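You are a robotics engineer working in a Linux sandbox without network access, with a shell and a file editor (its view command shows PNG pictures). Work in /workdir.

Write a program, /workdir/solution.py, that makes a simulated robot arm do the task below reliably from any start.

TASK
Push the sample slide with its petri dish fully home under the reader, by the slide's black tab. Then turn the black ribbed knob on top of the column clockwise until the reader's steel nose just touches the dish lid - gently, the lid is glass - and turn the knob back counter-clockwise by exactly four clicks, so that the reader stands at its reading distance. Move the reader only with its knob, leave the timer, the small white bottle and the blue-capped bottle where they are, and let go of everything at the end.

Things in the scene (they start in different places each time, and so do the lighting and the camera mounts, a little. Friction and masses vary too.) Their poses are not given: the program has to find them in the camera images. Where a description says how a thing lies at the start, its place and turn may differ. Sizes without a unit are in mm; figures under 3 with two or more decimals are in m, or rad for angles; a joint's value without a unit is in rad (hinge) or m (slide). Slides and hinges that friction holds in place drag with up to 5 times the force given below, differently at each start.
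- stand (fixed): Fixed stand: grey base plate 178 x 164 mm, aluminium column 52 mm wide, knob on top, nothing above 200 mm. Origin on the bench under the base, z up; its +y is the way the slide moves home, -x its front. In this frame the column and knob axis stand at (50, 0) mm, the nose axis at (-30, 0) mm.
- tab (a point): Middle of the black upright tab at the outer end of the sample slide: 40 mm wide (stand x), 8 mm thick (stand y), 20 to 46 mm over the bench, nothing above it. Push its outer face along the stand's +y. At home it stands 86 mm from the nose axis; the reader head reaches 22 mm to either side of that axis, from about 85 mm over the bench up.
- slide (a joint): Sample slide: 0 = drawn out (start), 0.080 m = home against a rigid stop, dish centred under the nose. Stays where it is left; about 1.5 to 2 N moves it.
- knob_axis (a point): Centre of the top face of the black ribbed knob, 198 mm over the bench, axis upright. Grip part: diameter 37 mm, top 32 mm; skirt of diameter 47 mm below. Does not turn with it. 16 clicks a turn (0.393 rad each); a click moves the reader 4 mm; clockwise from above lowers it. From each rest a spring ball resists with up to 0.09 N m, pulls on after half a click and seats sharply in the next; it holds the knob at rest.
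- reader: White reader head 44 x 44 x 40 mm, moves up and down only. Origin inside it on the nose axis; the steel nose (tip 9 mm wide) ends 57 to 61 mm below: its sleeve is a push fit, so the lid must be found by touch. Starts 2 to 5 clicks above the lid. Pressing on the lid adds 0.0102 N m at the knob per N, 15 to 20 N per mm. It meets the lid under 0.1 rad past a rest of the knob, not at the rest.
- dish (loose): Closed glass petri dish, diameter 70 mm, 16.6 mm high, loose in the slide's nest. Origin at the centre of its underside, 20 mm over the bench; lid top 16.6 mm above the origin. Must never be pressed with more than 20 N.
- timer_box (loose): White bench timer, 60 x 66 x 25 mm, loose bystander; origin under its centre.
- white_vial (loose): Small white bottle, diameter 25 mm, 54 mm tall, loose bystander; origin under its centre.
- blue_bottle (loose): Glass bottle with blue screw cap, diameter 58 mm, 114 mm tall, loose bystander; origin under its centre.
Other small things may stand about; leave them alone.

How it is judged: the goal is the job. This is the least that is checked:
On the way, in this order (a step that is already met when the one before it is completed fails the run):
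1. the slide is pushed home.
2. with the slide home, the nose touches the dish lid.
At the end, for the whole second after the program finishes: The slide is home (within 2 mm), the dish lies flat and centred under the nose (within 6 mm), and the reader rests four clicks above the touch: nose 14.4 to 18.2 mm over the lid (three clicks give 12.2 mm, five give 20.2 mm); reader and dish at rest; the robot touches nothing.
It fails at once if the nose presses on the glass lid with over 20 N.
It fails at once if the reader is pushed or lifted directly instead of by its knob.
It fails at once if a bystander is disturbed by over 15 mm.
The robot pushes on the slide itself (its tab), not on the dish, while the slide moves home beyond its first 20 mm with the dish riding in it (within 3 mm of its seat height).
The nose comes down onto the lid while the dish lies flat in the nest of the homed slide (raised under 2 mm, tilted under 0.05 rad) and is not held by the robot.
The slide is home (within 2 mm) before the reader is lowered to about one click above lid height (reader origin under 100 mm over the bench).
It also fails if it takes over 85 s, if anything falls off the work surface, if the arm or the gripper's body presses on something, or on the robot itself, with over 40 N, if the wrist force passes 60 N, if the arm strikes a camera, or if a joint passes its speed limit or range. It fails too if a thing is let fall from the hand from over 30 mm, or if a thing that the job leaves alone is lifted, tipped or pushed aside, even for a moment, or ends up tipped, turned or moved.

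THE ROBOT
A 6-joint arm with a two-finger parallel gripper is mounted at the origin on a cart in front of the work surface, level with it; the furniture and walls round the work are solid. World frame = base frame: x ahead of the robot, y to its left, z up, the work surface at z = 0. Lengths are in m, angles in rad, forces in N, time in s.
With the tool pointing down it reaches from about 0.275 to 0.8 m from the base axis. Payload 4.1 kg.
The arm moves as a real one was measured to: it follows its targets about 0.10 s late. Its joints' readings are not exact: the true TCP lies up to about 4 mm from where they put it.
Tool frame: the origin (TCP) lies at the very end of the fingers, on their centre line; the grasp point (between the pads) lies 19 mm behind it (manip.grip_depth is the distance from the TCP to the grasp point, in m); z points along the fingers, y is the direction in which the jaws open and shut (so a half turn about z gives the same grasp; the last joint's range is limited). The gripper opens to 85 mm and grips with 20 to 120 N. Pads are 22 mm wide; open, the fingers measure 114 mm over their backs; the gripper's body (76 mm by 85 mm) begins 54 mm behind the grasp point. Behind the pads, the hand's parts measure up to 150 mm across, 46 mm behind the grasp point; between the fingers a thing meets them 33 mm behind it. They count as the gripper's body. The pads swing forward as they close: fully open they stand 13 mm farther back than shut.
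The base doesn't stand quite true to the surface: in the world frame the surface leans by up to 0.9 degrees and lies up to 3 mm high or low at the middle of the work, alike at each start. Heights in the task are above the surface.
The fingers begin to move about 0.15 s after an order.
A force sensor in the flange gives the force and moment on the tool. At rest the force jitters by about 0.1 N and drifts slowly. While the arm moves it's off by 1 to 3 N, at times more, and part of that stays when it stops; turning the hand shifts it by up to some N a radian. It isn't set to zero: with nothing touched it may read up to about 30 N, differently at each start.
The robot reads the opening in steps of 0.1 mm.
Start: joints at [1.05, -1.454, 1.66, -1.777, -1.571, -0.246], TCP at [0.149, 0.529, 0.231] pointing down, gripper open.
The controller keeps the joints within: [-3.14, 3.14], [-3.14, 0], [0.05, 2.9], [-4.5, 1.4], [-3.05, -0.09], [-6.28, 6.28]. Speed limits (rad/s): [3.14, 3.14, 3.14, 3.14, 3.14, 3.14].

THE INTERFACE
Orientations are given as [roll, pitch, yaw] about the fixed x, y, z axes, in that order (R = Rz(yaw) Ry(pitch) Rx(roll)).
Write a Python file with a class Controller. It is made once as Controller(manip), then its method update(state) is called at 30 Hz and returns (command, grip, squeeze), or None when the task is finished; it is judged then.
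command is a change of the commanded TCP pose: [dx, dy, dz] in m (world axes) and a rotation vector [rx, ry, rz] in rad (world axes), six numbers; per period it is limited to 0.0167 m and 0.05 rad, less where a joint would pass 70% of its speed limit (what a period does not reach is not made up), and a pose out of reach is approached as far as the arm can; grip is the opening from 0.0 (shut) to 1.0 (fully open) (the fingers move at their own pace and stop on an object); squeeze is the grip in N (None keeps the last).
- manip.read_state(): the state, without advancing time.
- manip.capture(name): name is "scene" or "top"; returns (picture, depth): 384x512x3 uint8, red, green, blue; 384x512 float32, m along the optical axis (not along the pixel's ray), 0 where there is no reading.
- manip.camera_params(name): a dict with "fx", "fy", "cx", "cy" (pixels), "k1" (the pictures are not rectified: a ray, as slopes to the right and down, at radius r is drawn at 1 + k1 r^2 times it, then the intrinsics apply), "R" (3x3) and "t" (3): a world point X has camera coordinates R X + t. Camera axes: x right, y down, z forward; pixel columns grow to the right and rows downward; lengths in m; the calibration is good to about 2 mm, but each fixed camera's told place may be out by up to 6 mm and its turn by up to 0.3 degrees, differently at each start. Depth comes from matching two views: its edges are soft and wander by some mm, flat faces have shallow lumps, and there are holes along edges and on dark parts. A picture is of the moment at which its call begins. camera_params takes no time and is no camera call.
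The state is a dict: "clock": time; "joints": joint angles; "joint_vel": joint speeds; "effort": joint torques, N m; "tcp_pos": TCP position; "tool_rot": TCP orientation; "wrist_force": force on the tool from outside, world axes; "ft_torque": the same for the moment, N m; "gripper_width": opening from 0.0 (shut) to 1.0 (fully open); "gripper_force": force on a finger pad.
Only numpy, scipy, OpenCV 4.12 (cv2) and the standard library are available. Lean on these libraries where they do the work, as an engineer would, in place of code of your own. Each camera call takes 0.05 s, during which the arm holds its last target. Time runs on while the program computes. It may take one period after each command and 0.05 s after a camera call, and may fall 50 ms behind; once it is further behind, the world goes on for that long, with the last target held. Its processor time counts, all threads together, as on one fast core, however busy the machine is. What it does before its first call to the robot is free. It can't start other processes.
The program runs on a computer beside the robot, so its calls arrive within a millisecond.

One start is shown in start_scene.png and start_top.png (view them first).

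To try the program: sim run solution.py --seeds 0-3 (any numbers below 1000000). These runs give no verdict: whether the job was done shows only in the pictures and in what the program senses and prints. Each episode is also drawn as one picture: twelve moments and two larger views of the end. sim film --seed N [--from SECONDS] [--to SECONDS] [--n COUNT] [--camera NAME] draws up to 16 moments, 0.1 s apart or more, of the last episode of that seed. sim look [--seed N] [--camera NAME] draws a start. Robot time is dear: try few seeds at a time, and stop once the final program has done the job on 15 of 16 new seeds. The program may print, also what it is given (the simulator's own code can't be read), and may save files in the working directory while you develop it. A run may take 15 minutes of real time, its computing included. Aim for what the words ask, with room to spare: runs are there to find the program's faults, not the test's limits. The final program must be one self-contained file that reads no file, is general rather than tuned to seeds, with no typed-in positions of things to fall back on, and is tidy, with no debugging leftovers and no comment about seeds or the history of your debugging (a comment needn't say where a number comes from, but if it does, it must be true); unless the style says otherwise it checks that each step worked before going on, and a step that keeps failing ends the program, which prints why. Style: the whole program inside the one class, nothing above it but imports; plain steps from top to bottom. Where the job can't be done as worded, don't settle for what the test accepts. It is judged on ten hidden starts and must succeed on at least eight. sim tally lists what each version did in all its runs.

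View /workdir/start_scene.png

View /workdir/start_top.png

```bash
cd /workdir; ls -la; sim --help; sim run --help; sim film --help; sim look --help; nproc; python3 -c "import matplotlib; print(matplotlib.__version__)"
```

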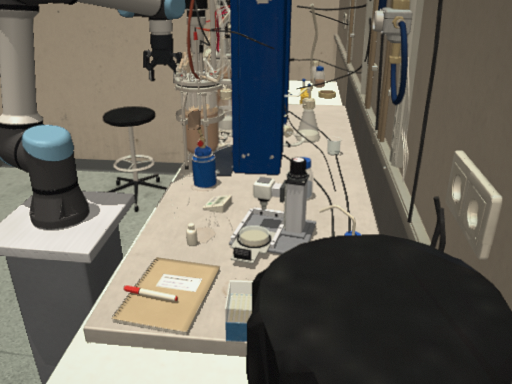

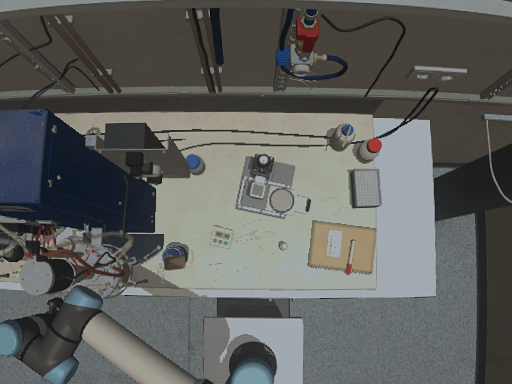

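```text
total 552
drwxr-xr-x  3 agent agent   4096 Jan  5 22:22 .
drwxr-xr-x 23 root  root    4096 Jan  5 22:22 ..
drwxr-xr-x  2 agent agent   4096 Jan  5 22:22 pics
-rw-r--r--  1 agent agent 265232 Jan  1  1970 start_scene.png
-rw-r--r--  1 agent agent 284200 Jan  1  1970 start_top.png
usage: sim [-h] {run,look,film,tally} ...

positional arguments:
  {run,look,film,tally}

options:
  -h, --help            show this help message and exit
usage: sim run [-h] [--seeds SEEDS] [--film] program

positional arguments:
  program

options:
  -h, --help     show this help message and exit
  --seeds SEEDS
  --film
usage: sim film [-h] [--seed SEED] [--from START] [--to STOP] [--n N]
                [--camera CAMERA]

options:
  -h, --help       show this help message and exit
  --seed SEED
  --from START
  --to STOP
  --n N
  --camera CAMERA
usage: sim look [-h] [--seed SEED] [--camera CAMERA]

options:
  -h, --help       show this help message and exit
  --seed SEED
  --camera CAMERA
4
Traceback (most recent call last):
  File "<string>", line 1, in <module>
    import matplotlib; print(matplotlib.__version__)
    ^^^^^^^^^^^^^^^^^
ModuleNotFoundError: No module named 'matplotlib'
```

```bash
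cd /workdir; mkdir -p data; cat > grab.py <<'E'
import numpy as np, pickle, glob, time, os
class Controller:
    def __init__(s, m):
        s.m=m
    def update(s, st):
        d={'st':st,'gd':s.m.grip_depth}
        for n in ('top','scene'):
            d[n]=[s.m.capture(n) for _ in range(3)]; d[n+'_p']=s.m.camera_params(n)
        k='%08x'%(hash(float(d['top_p']['t'][0]))&0xffffffff)
        pickle.dump(d,open('data/%s.pkl'%k,'wb'))
        print(k, st, d['top_p'], d['scene_p'], [a for a in dir(s.m) if a[0]!='_'])
        return None
E
time sim run grab.py --seeds 0-7; ls data pics; sim tally
```

```text
seed 0: ran (1.6 s)
  peaks (forces smoothed over 0.04 s; joint_speed as a share of its limit): {'wrist_N': 0.02, 'joint_speed': 0.0}
  printed:
    fa0ae980 {'clock': 0.0, 'joints': array([ 1.049904, -1.4535  ,  1.659996, -1.777296, -1.5708  , -0.246108]), 'joint_vel': array([ 0.00088566, -0.00048728, -0.00171605, -0.00055295, -0.00167042,
            0.00030801]), 'effort': array([-3.19063958e-01, -2.79421141e+01, -2.26501078e+01, -2.51376799e+00,
           -2.79165558e-02,  1.59195209e-03]), 'tcp_pos': array([0.14922625, 0.52935175, 0.23130766]), 'tool_rot': array([ 3.14158820e+00, -2.66761705e-06,  1.29601200e+00]), 'wrist_force': array([  9.50609609,  18.15920727, -30.4095579 ]), 'ft_torque': array([ 0.47284308, -0.57401011, -0.19402861]), 'gripper_force': 0.0, 'gripper_width': 1.000046838407494} {'fx': 454.95941303820996, 'fy': 454.95941303820996, 'cx': 252.855206663789, 'cy': 199.78472577192267, 'k1': -0.18363155571415418, 'R': array([[ 0.00263394, -0.99998169, -0.00544859],
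           [-0.99391545, -0.00201792, -0.11012724],
           [ 0.11011423,  0.0057055 , -0.99390256]]), 't': array([0.03863865, 0.54739298, 1.3905617 ])} {'fx': 474.0569033488666, 'fy': 474.0569033488666, 'cx': 253.133545851366, 'cy': 181.0956597311738, 'k1': -0.09857395546819492, 'R': array([[ 9.95512290e-01,  8.71819362e-02, -3.68047643e-02],
           [-8.09501822e-04, -3.81064158e-01, -9.24548242e-01],
           [-9.46288824e-02,  9.20428931e-01, -3.79283479e-01]]), 't': array([-0.50291177,  0.13453038,  1.25988764])} ['IKError', 'camera_params', 'capture', 'grip_depth', 'read_state']
seed 1: ran (1.6 s)
  peaks (forces smoothed over 0.04 s; joint_speed as a share of its limit): {'wrist_N': 0.02, 'joint_speed': 0.0}
  printed:
    635e47d0 {'clock': 0.0, 'joints': array([ 1.049904, -1.4535  ,  1.659996, -1.777296, -1.5708  , -0.246096]), 'joint_vel': array([-2.40905433e-04,  3.06865634e-04, -1.47577675e-03,  5.72638360e-05,
            1.46446484e-03,  1.72947504e-03]), 'effort': array([-3.18213216e-01, -2.79472585e+01, -2.26481661e+01, -2.51318537e+00,
           -2.35813657e-02,  3.67603642e-03]), 'tcp_pos': array([0.14922625, 0.52935175, 0.23130766]), 'tool_rot': array([ 3.14158820e+00, -2.66767054e-06,  1.29600000e+00]), 'wrist_force': array([  2.67339939, -17.39120689,  -7.84366086]), 'ft_torque': array([-0.19182388,  0.06121471, -0.18774334]), 'gripper_force': 0.0, 'gripper_width': 1.000046838407494} {'fx': 454.95941303820996, 'fy': 454.95941303820996, 'cx': 252.855206663789, 'cy': 199.78472577192267, 'k1': -0.18363155571415418, 'R': array([[-1.92225191e-02, -9.99812404e-01, -2.37728663e-03],
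           [-9.96142931e-01,  1.93554653e-02, -8.55840297e-02],
           [ 8.56139879e-02,  7.22976630e-04, -9.96328120e-01]]), 't': array([0.03207359, 0.51172618, 1.3992829 ])} {'fx': 474.0569033488666, 'fy': 474.0569033488666, 'cx': 253.133545851366, 'cy': 181.0956597311738, 'k1': -0.09857395546819492, 'R': array([[ 0.99689836,  0.07809466, -0.0097404 ],
           [ 0.02136208, -0.38763517, -0.92156532],
           [-0.07574505,  0.91849888, -0.38810114]]), 't': array([-0.54679895,  0.12125526,  1.23665585])} ['IKError', 'camera_params', 'capture', 'grip_depth', 'read_state']
seed 2: ran (1.6 s)
  peaks (forces smoothed over 0.04 s; joint_speed as a share of its limit): {'wrist_N': 0.02, 'joint_speed': 0.0}
  printed:
    574b9750 {'clock': 0.0, 'joints': array([ 1.049904, -1.4535  ,  1.659996, -1.777296, -1.5708  , -0.246096]), 'joint_vel': array([-0.00044406, -0.00071027,  0.00095135,  0.00071285,  0.00067509,
           -0.00088988]), 'effort': array([-3.19049865e-01, -2.79507166e+01, -2.26502611e+01, -2.51384619e+00,
           -2.75605785e-02, -2.80324922e-03]), 'tcp_pos': array([0.14922625, 0.52935175, 0.23130766]), 'tool_rot': array([ 3.14158820e+00, -2.66767054e-06,  1.29600000e+00]), 'wrist_force': array([ -0.71174317,  -6.56176526, -26.117819  ]), 'ft_torque': array([ 0.19519212,  0.36870438, -0.09666596]), 'gripper_force': 0.0, 'gripper_width': 1.000046838407494} {'fx': 454.95941303820996, 'fy': 454.95941303820996, 'cx': 252.855206663789, 'cy': 199.78472577192267, 'k1': -0.18363155571415418, 'R': array([[-0.02937443, -0.99947992, -0.01330572],
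           [-0.99386679,  0.03062405, -0.106259  ],
           [ 0.10661121,  0.01010282, -0.99424946]]), 't': array([0.04400492, 0.53028749, 1.4181882 ])} {'fx': 474.0569033488666, 'fy': 474.0569033488666, 'cx': 253.133545851366, 'cy': 181.0956597311738, 'k1': -0.09857395546819492, 'R': array([[ 0.99578586,  0.09169455, -0.00162006],
           [ 0.0345175 , -0.39110296, -0.91969942],
           [-0.08496503,  0.91576776, -0.39261986]]), 't': array([-0.51420932,  0.10706987,  1.26005326])} ['IKError', 'camera_params', 'capture', 'grip_depth', 'read_state']
seed 3: ran (1.6 s)
  peaks (forces smoothed over 0.04 s; joint_speed as a share of its limit): {'wrist_N': 0.02, 'joint_speed': 0.0}
  printed:
    f3954fa0 {'clock': 0.0, 'joints': array([ 1.049904, -1.4535  ,  1.659996, -1.777296, -1.5708  , -0.246096]), 'joint_vel': array([-7.12349753e-04,  8.33654696e-04,  9.36606685e-05,  1.03714143e-03,
           -6.33867430e-04, -5.07310630e-04]), 'effort': array([-3.22333381e-01, -2.79565267e+01, -2.26511449e+01, -2.50944485e+00,
           -2.57093027e-02, -5.39893802e-04]), 'tcp_pos': array([0.14922625, 0.52935175, 0.23130766]), 'tool_rot': array([ 3.14158820e+00, -2.66767054e-06,  1.29600000e+00]), 'wrist_force': array([8.59541843, 0.03503171, 0.93863409]), 'ft_torque': array([ 0.00033842, -0.11254   , -0.05719431]), 'gripper_force': 0.0, 'gripper_width': 1.000046838407494} {'fx': 454.95941303820996, 'fy': 454.95941303820996, 'cx': 252.855206663789, 'cy': 199.78472577192267, 'k1': -0.18363155571415418, 'R': array([[-0.01253334, -0.99985962, -0.01112017],
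           [-0.99557629,  0.01351374, -0.09297974],
           [ 0.09311697,  0.00990564, -0.9956059 ]]), 't': array([0.03419654, 0.5263309 , 1.41864249])} {'fx': 474.0569033488666, 'fy': 474.0569033488666, 'cx': 253.133545851366, 'cy': 181.0956597311738, 'k1': -0.09857395546819492, 'R': array([[ 0.9944199 ,  0.10454291,  0.01413674],
           [ 0.05327685, -0.38201265, -0.92262013],
           [-0.09105298,  0.91822498, -0.3854507 ]]), 't': array([-0.51984003,  0.11479702,  1.25399027])} ['IKError', 'camera_params', 'capture', 'grip_depth', 'read_state']
seed 4: ran (1.6 s)
  peaks (forces smoothed over 0.04 s; joint_speed as a share of its limit): {'wrist_N': 0.02, 'joint_speed': 0.0}
  printed:
    913f7c80 {'clock': 0.0, 'joints': array([ 1.049904, -1.4535  ,  1.659996, -1.777296, -1.5708  , -0.246096]), 'joint_vel': array([-0.00010704,  0.00040546, -0.000548  , -0.00060212, -0.00106395,
            0.00069553]), 'effort': array([-3.19734042e-01, -2.79537606e+01, -2.26511625e+01, -2.51229044e+00,
           -3.10690693e-02, -2.12411325e-03]), 'tcp_pos': array([0.14922625, 0.52935175, 0.23130766]), 'tool_rot': array([ 3.14158820e+00, -2.66767054e-06,  1.29600000e+00]), 'wrist_force': array([-21.47098429,  -1.85909736,  -6.4582608 ]), 'ft_torque': array([ 0.01542244,  0.67648502, -0.23178525]), 'gripper_force': 0.0, 'gripper_width': 1.000046838407494} {'fx': 454.95941303820996, 'fy': 454.95941303820996, 'cx': 252.855206663789, 'cy': 199.78472577192267, 'k1': -0.18363155571415418, 'R': array([[-0.0327648 , -0.99946078, -0.00215006],
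           [-0.99316336,  0.03279935, -0.11203007],
           [ 0.11204018, -0.00153528, -0.99370249]]), 't': array([0.0353246 , 0.55012187, 1.38157394])} {'fx': 474.0569033488666, 'fy': 474.0569033488666, 'cx': 253.133545851366, 'cy': 181.0956597311738, 'k1': -0.09857395546819492, 'R': array([[ 0.99565919,  0.09286216, -0.00627683],
           [ 0.03258123, -0.41091615, -0.91109076],
           [-0.08718511,  0.90693138, -0.412158  ]]), 't': array([-0.52823691,  0.10506324,  1.25119227])} ['IKError', 'camera_params', 'capture', 'grip_depth', 'read_state']
seed 5: ran (1.6 s)
  peaks (forces smoothed over 0.04 s; joint_speed as a share of its limit): {'wrist_N': 0.02, 'joint_speed': 0.0}
  printed:
    5d2a6470 {'clock': 0.0, 'joints': array([ 1.049904, -1.4535  ,  1.659996, -1.777308, -1.5708  , -0.246096]), 'joint_vel': array([ 0.00051369,  0.00173901, -0.00087886, -0.00132897,  0.00019005,
            0.00028239]), 'effort': array([-3.19345989e-01, -2.79609508e+01, -2.26550919e+01, -2.51048224e+00,
           -3.21220132e-02,  1.84915790e-03]), 'tcp_pos': array([0.14922789, 0.5293546 , 0.23130886]), 'tool_rot': array([ 3.14158527e+00, -1.43061213e-05,  1.29600000e+00]), 'wrist_force': array([  4.10903216, -21.34198038,  -4.18978335]), 'ft_torque': array([-1.26295095, -0.415737  ,  0.86977307]), 'gripper_force': 0.0, 'gripper_width': 1.000046838407494} {'fx': 454.95941303820996, 'fy': 454.95941303820996, 'cx': 252.855206663789, 'cy': 199.78472577192267, 'k1': -0.18363155571415418, 'R': array([[-0.01979807, -0.99978838, -0.00558856],
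           [-0.99283698,  0.02031853, -0.11773649],
           [ 0.11782513,  0.00321757, -0.99302915]]), 't': array([0.03480371, 0.53688867, 1.41127561])} {'fx': 474.0569033488666, 'fy': 474.0569033488666, 'cx': 253.133545851366, 'cy': 181.0956597311738, 'k1': -0.09857395546819492, 'R': array([[ 0.99741478,  0.06781273, -0.02377383],
           [ 0.00334884, -0.37434376, -0.92728395],
           [-0.07178124,  0.92480711, -0.37360309]]), 't': array([-0.54105682,  0.15232911,  1.22251601])} ['IKError', 'camera_params', 'capture', 'grip_depth', 'read_state']
seed 6: ran (1.6 s)
  peaks (forces smoothed over 0.04 s; joint_speed as a share of its limit): {'wrist_N': 0.02, 'joint_speed': 0.0}
  printed:
    5e8283f0 {'clock': 0.0, 'joints': array([ 1.049904, -1.4535  ,  1.659996, -1.777296, -1.5708  , -0.246096]), 'joint_vel': array([-8.09677299e-04,  1.42425343e-03,  3.53925973e-05, -7.30746463e-04,
           -8.33949011e-04,  8.17065697e-04]), 'effort': array([-3.20953960e-01, -2.79541746e+01, -2.26505206e+01, -2.50861398e+00,
           -2.38060129e-02,  1.77696350e-03]), 'tcp_pos': array([0.14922625, 0.52935175, 0.23130766]), 'tool_rot': array([ 3.14158820e+00, -2.66767054e-06,  1.29600000e+00]), 'wrist_force': array([-9.43303725, 24.20075926,  2.68476527]), 'ft_torque': array([0.63340196, 0.21220826, 0.25026223]), 'gripper_force': 0.0, 'gripper_width': 1.000046838407494} {'fx': 454.95941303820996, 'fy': 454.95941303820996, 'cx': 252.855206663789, 'cy': 199.78472577192267, 'k1': -0.18363155571415418, 'R': array([[ 0.02372765, -0.99967234, -0.00960312],
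           [-0.99434731, -0.02260468, -0.10374225],
           [ 0.10349118,  0.0120104 , -0.99455785]]), 't': array([0.00578718, 0.52516611, 1.41870977])} {'fx': 474.0569033488666, 'fy': 474.0569033488666, 'cx': 253.133545851366, 'cy': 181.0956597311738, 'k1': -0.09857395546819492, 'R': array([[ 0.99592963,  0.08603099, -0.02688568],
           [ 0.00930234, -0.39479849, -0.91872064],
           [-0.08965287,  0.91473101, -0.3939918 ]]), 't': array([-0.52979324,  0.14431357,  1.24560566])} ['IKError', 'camera_params', 'capture', 'grip_depth', 'read_state']
seed 7: ran (1.6 s)
  peaks (forces smoothed over 0.04 s; joint_speed as a share of its limit): {'wrist_N': 0.02, 'joint_speed': 0.0}
  printed:
    f96b4c34 {'clock': 0.0, 'joints': array([ 1.049904, -1.4535  ,  1.659996, -1.777308, -1.5708  , -0.246096]), 'joint_vel': array([-5.78619675e-04,  8.12257703e-05,  1.45263136e-06,  2.71780075e-04,
            1.03880207e-03, -6.33678209e-04]), 'effort': array([-3.19835910e-01, -2.79497515e+01, -2.26537004e+01, -2.50487260e+00,
           -3.05666254e-02, -5.43312806e-03]), 'tcp_pos': array([0.14922789, 0.5293546 , 0.23130886]), 'tool_rot': array([ 3.14158527e+00, -1.43061213e-05,  1.29600000e+00]), 'wrist_force': array([  5.09311992, -16.98991615,   1.86805372]), 'ft_torque': array([-0.36072125, -0.10954918,  0.02785576]), 'gripper_force': 0.0, 'gripper_width': 1.000046838407494} {'fx': 454.95941303820996, 'fy': 454.95941303820996, 'cx': 252.855206663789, 'cy': 199.78472577192267, 'k1': -0.18363155571415418, 'R': array([[-0.01550541, -0.99970749,  0.01856109],
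           [-0.99558452,  0.01371734, -0.09286174],
           [ 0.09257997, -0.019919  , -0.99550599]]), 't': array([0.00953652, 0.52295206, 1.39266373])} {'fx': 474.0569033488666, 'fy': 474.0569033488666, 'cx': 253.133545851366, 'cy': 181.0956597311738, 'k1': -0.09857395546819492, 'R': array([[ 9.98070968e-01,  5.76168185e-02, -2.31224073e-02],
           [-1.76097624e-04, -3.69812481e-01, -9.29106397e-01],
           [-6.20831095e-02,  9.27318193e-01, -3.69088955e-01]]), 't': array([-0.53047615,  0.14859295,  1.23296767])} ['IKError', 'camera_params', 'capture', 'grip_depth', 'read_state']
8 run
data:
574b9750.pkl
5d2a6470.pkl
5e8283f0.pkl
635e47d0.pkl
913f7c80.pkl
f3954fa0.pkl
f96b4c34.pkl
fa0ae980.pkl

pics:
version 1, grab.py: 8 runs, on seeds 0-7; peak wrist force 0 N, highest fall 0 mm, largest shift of a thing to be left alone 0 mm
The program as it stands hasn't run.

real	0m20.989s
user	0m0.033s
sys	0m0.014s
```

```bash
cd /workdir; i=0; for k in fa0ae980 635e47d0 574b9750 f3954fa0 913f7c80 5d2a6470 5e8283f0 f96b4c34; do mv data/$k.pkl data/s$i.pkl; i=$((i+1)); done
cat > v.py <<'E'
import numpy as np, cv2, pickle
def cloud(dep,p):
    v,u=np.mgrid[:384,:512]
    K=np.array([[p['fx'],0,p['cx']],[0,p['fy'],p['cy']],[0,0,1]])
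    r=cv2.undistortPoints(np.stack([u,v],-1).reshape(-1,1,2).astype(np.float64),K,np.array([p['k1'],0,0,0])).reshape(384,512,2)
    c=np.dstack([r,np.ones((384,512))])*dep[...,None]
    return (c-p['t'])@p['R']
if __name__=='__main__':
  A=[];B=[];C=[]
  for i in range(8):
    d=pickle.load(open(f'data/s{i}.pkl','rb'))
    im,dep=d['top'][0]; P=cloud(dep,d['top_p'])
    z=cv2.applyColorMap(np.clip((P[...,2]+.01)/.22*255,0,255).astype(np.uint8),cv2.COLORMAP_TURBO); z[dep==0]=0
    f=lambda a:cv2.resize(a[125:265,200:340],None,fx=3.5,fy=3.5,interpolation=cv2.INTER_NEAREST)
    A.append(f(im[...,::-1]));B.append(f(z))
    C.append(cv2.resize(d['scene'][0][0][140:280,195:335,::-1],None,fx=3.5,fy=3.5,interpolation=cv2.INTER_CUBIC))
  print(d['gd'])
  for n,X in zip('abc',(A,B,C)): cv2.imwrite(f'{n}.png',np.vstack([np.hstack(X[:4]),np.hstack(X[4:])]))
E
python3 v.py; sim look --seed 0
```

View /workdir/a.png

View /workdir/b.png

View /workdir/c.png

```text
0.0187
picture: /workdir/pics/look_1.png
```

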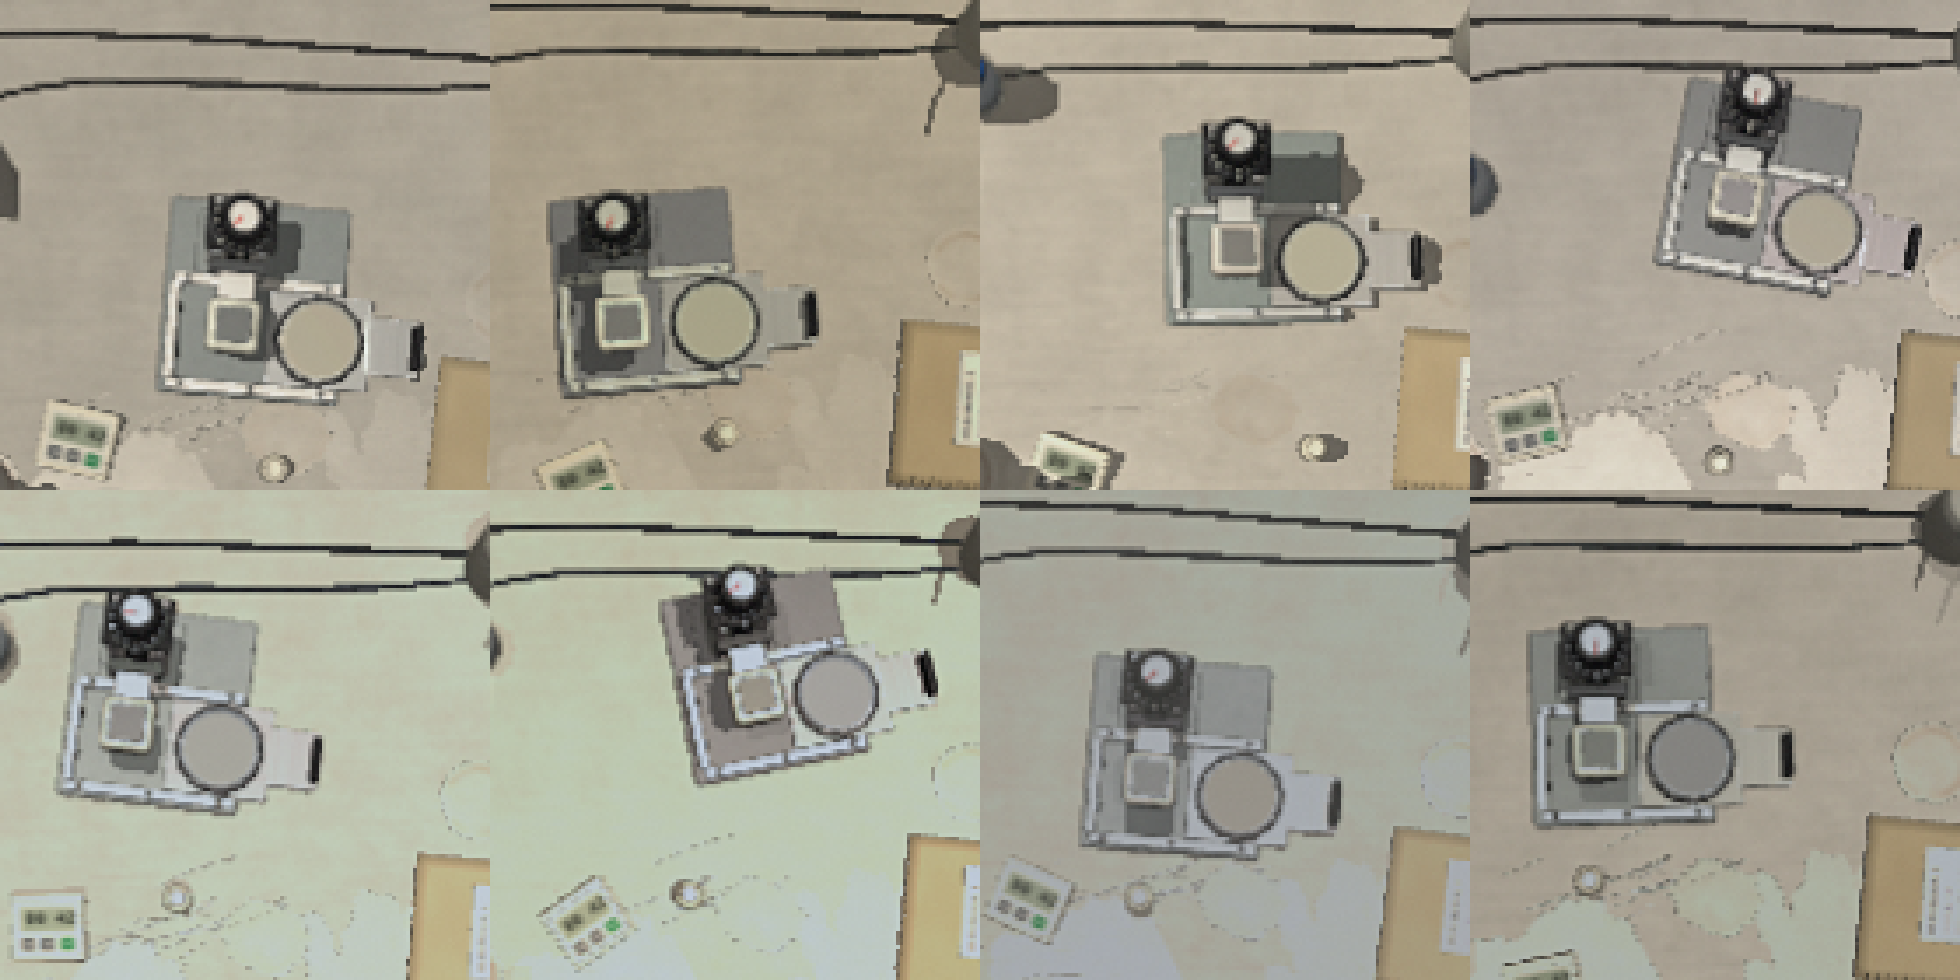

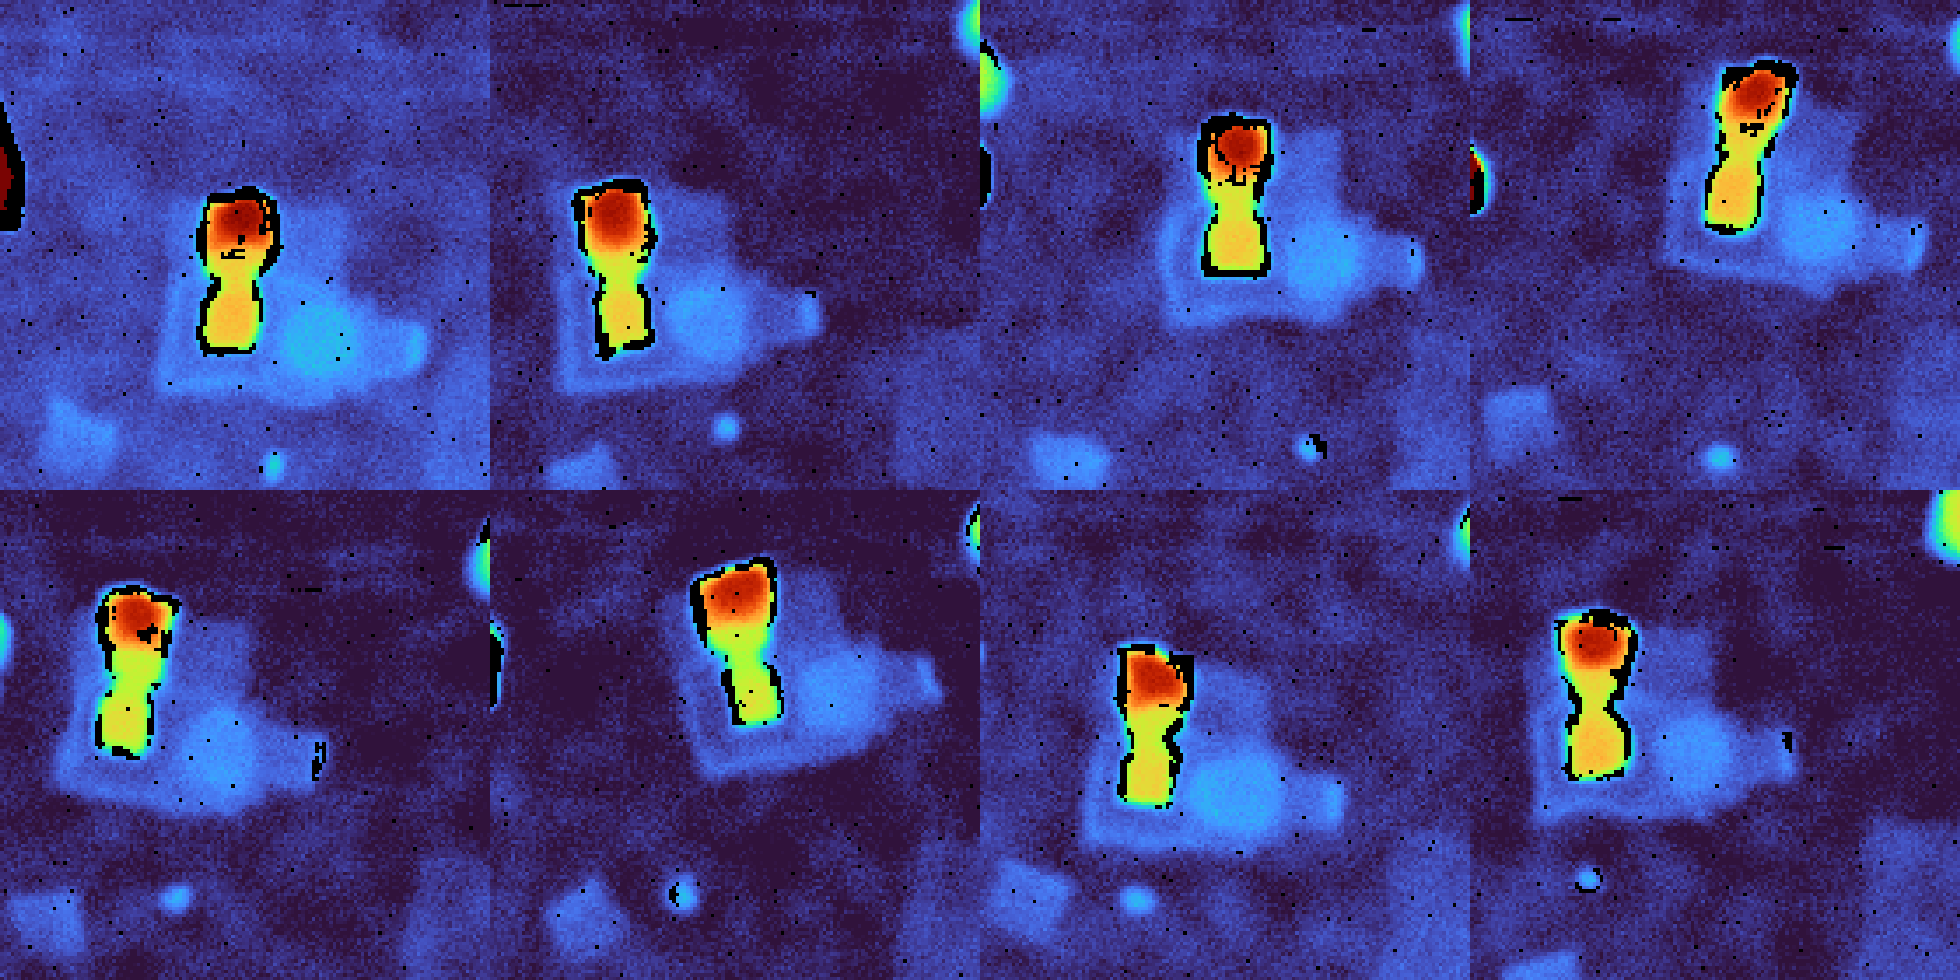

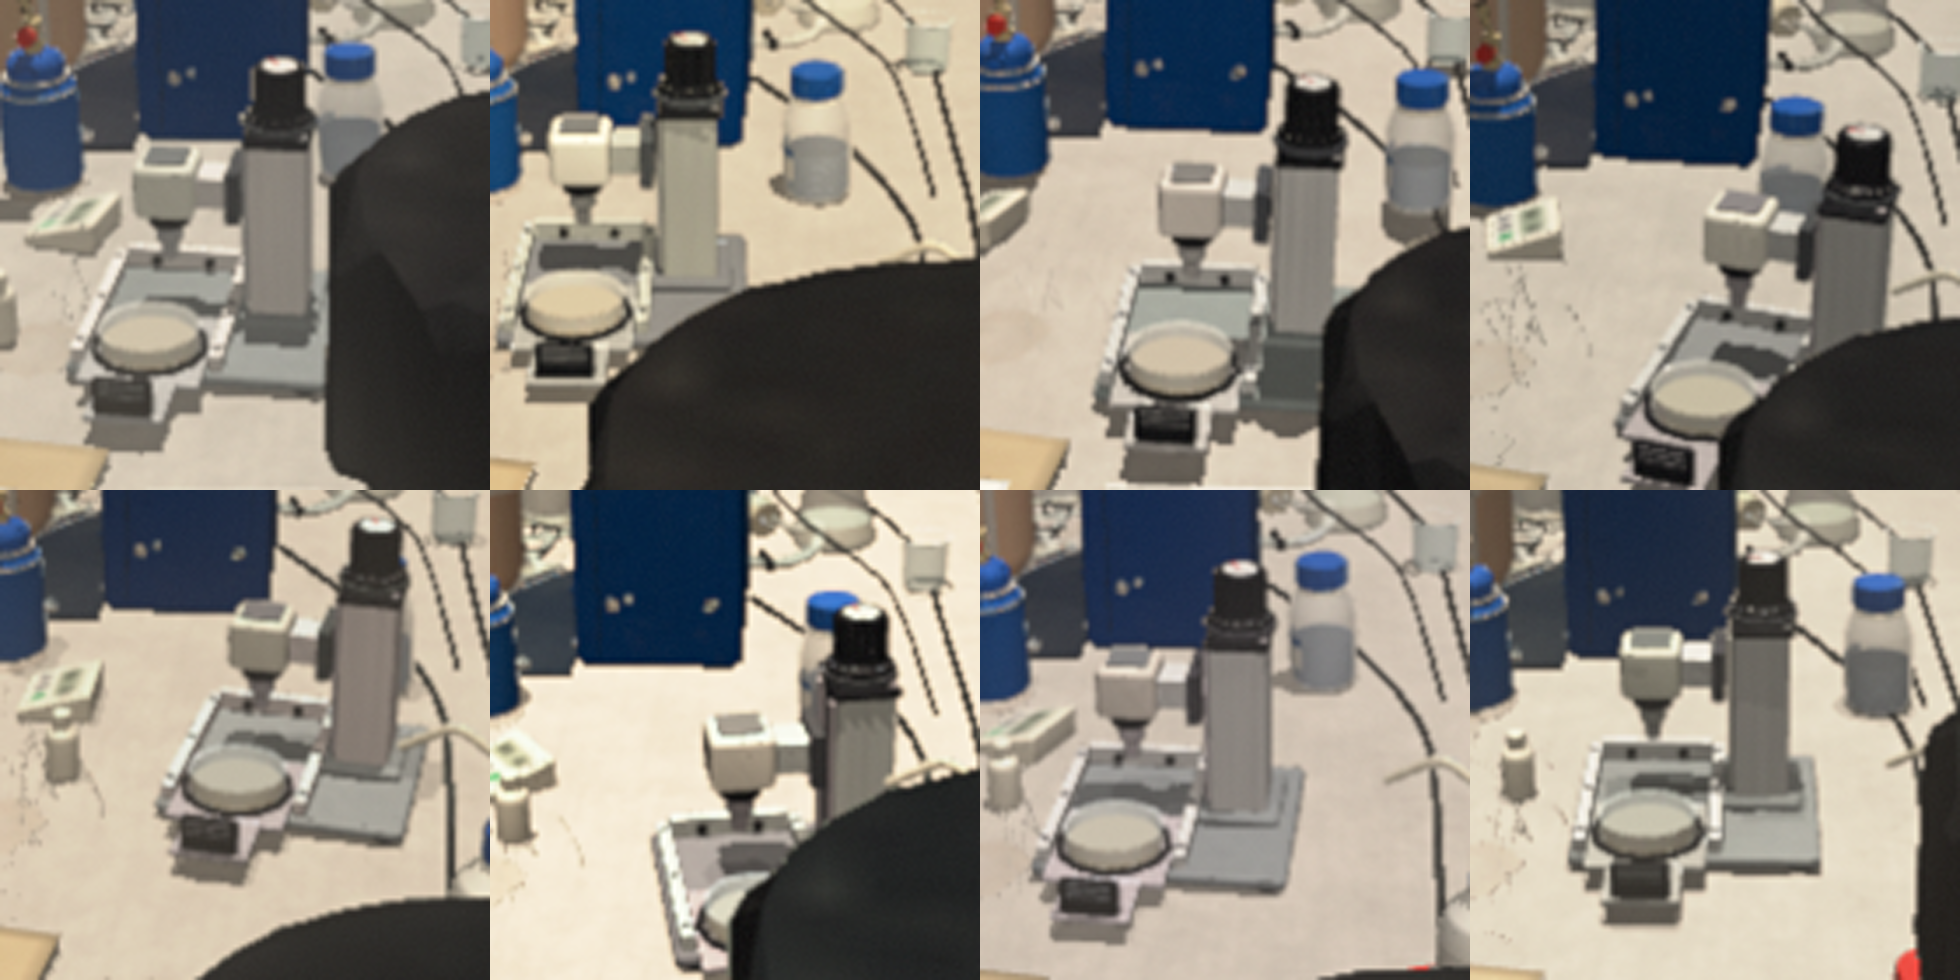

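```bash
cd /workdir; cat > h.py <<'E'
from v import *
O=[]
for i in (0,1,4,5):
    d=pickle.load(open(f'data/s{i}.pkl','rb'))
    H=np.full((260,300),-1.)
    for n in ('top','scene'):
        im,dep=d[n][0]; p=d[n+'_p']; P=cloud(dep,p)[dep>0]
        print(n,-p['R'].T@p['t'])
        r=((1.1-P[:,0])/.005).astype(int);c=((.75-P[:,1])/.005).astype(int)
        ok=(r>=0)&(r<260)&(c>=0)&(c<300)
        np.maximum.at(H,(r[ok],c[ok]),P[ok,2])
    z=cv2.applyColorMap(np.clip((H+.02)/.7*255,0,255).astype(np.uint8),cv2.COLORMAP_TURBO);z[H<-.05]=0
    z=cv2.resize(z,None,fx=3,fy=3,interpolation=0)
    for x in np.arange(-.1,1.1,.1):
        r=int((1.1-x)*600); z[r]=128; cv2.putText(z,'%.1f'%x,(0,r),0,.5,(255,255,255))
    for y in np.arange(-.7,.75,.1):
        c=int((.75-y)*600); z[:,c]=128; cv2.putText(z,'%.1f'%y,(c,15),0,.5,(255,255,255))
    O.append(z)
    a,b=d['top'][0],d['top'][1]; m=(a[1]>0)&(b[1]>0); print(np.std((a[1]-b[1])[150:250,200:300][m[150:250,200:300]]),np.std(a[0]*1.-b[0]))
cv2.imwrite('a.png',np.vstack([np.hstack(O[:2]),np.hstack(O[2:])]))
E
python3 h.py
```

View /workdir/a.png

View /workdir/pics/look_1.png

```text
top [0.39083994 0.03180868 1.44257624]
scene [ 0.61998551 -1.06452751  0.58372484]
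0.0058963224 1.220938600782431
top [0.39057077 0.02115122 1.43801674]
scene [ 0.63618328 -1.04616213  0.58636614]
0.005390351 1.2934463908233573
top [0.3927265  0.01938301 1.43457961]
scene [ 0.63160618 -1.04252014  0.60809541]
0.005764463 1.31618451588214
top [0.36744824 0.01934667 1.4648437 ]
scene [ 0.62690165 -1.0368775   0.58512512]
0.0056916107 1.3394810928192828
```

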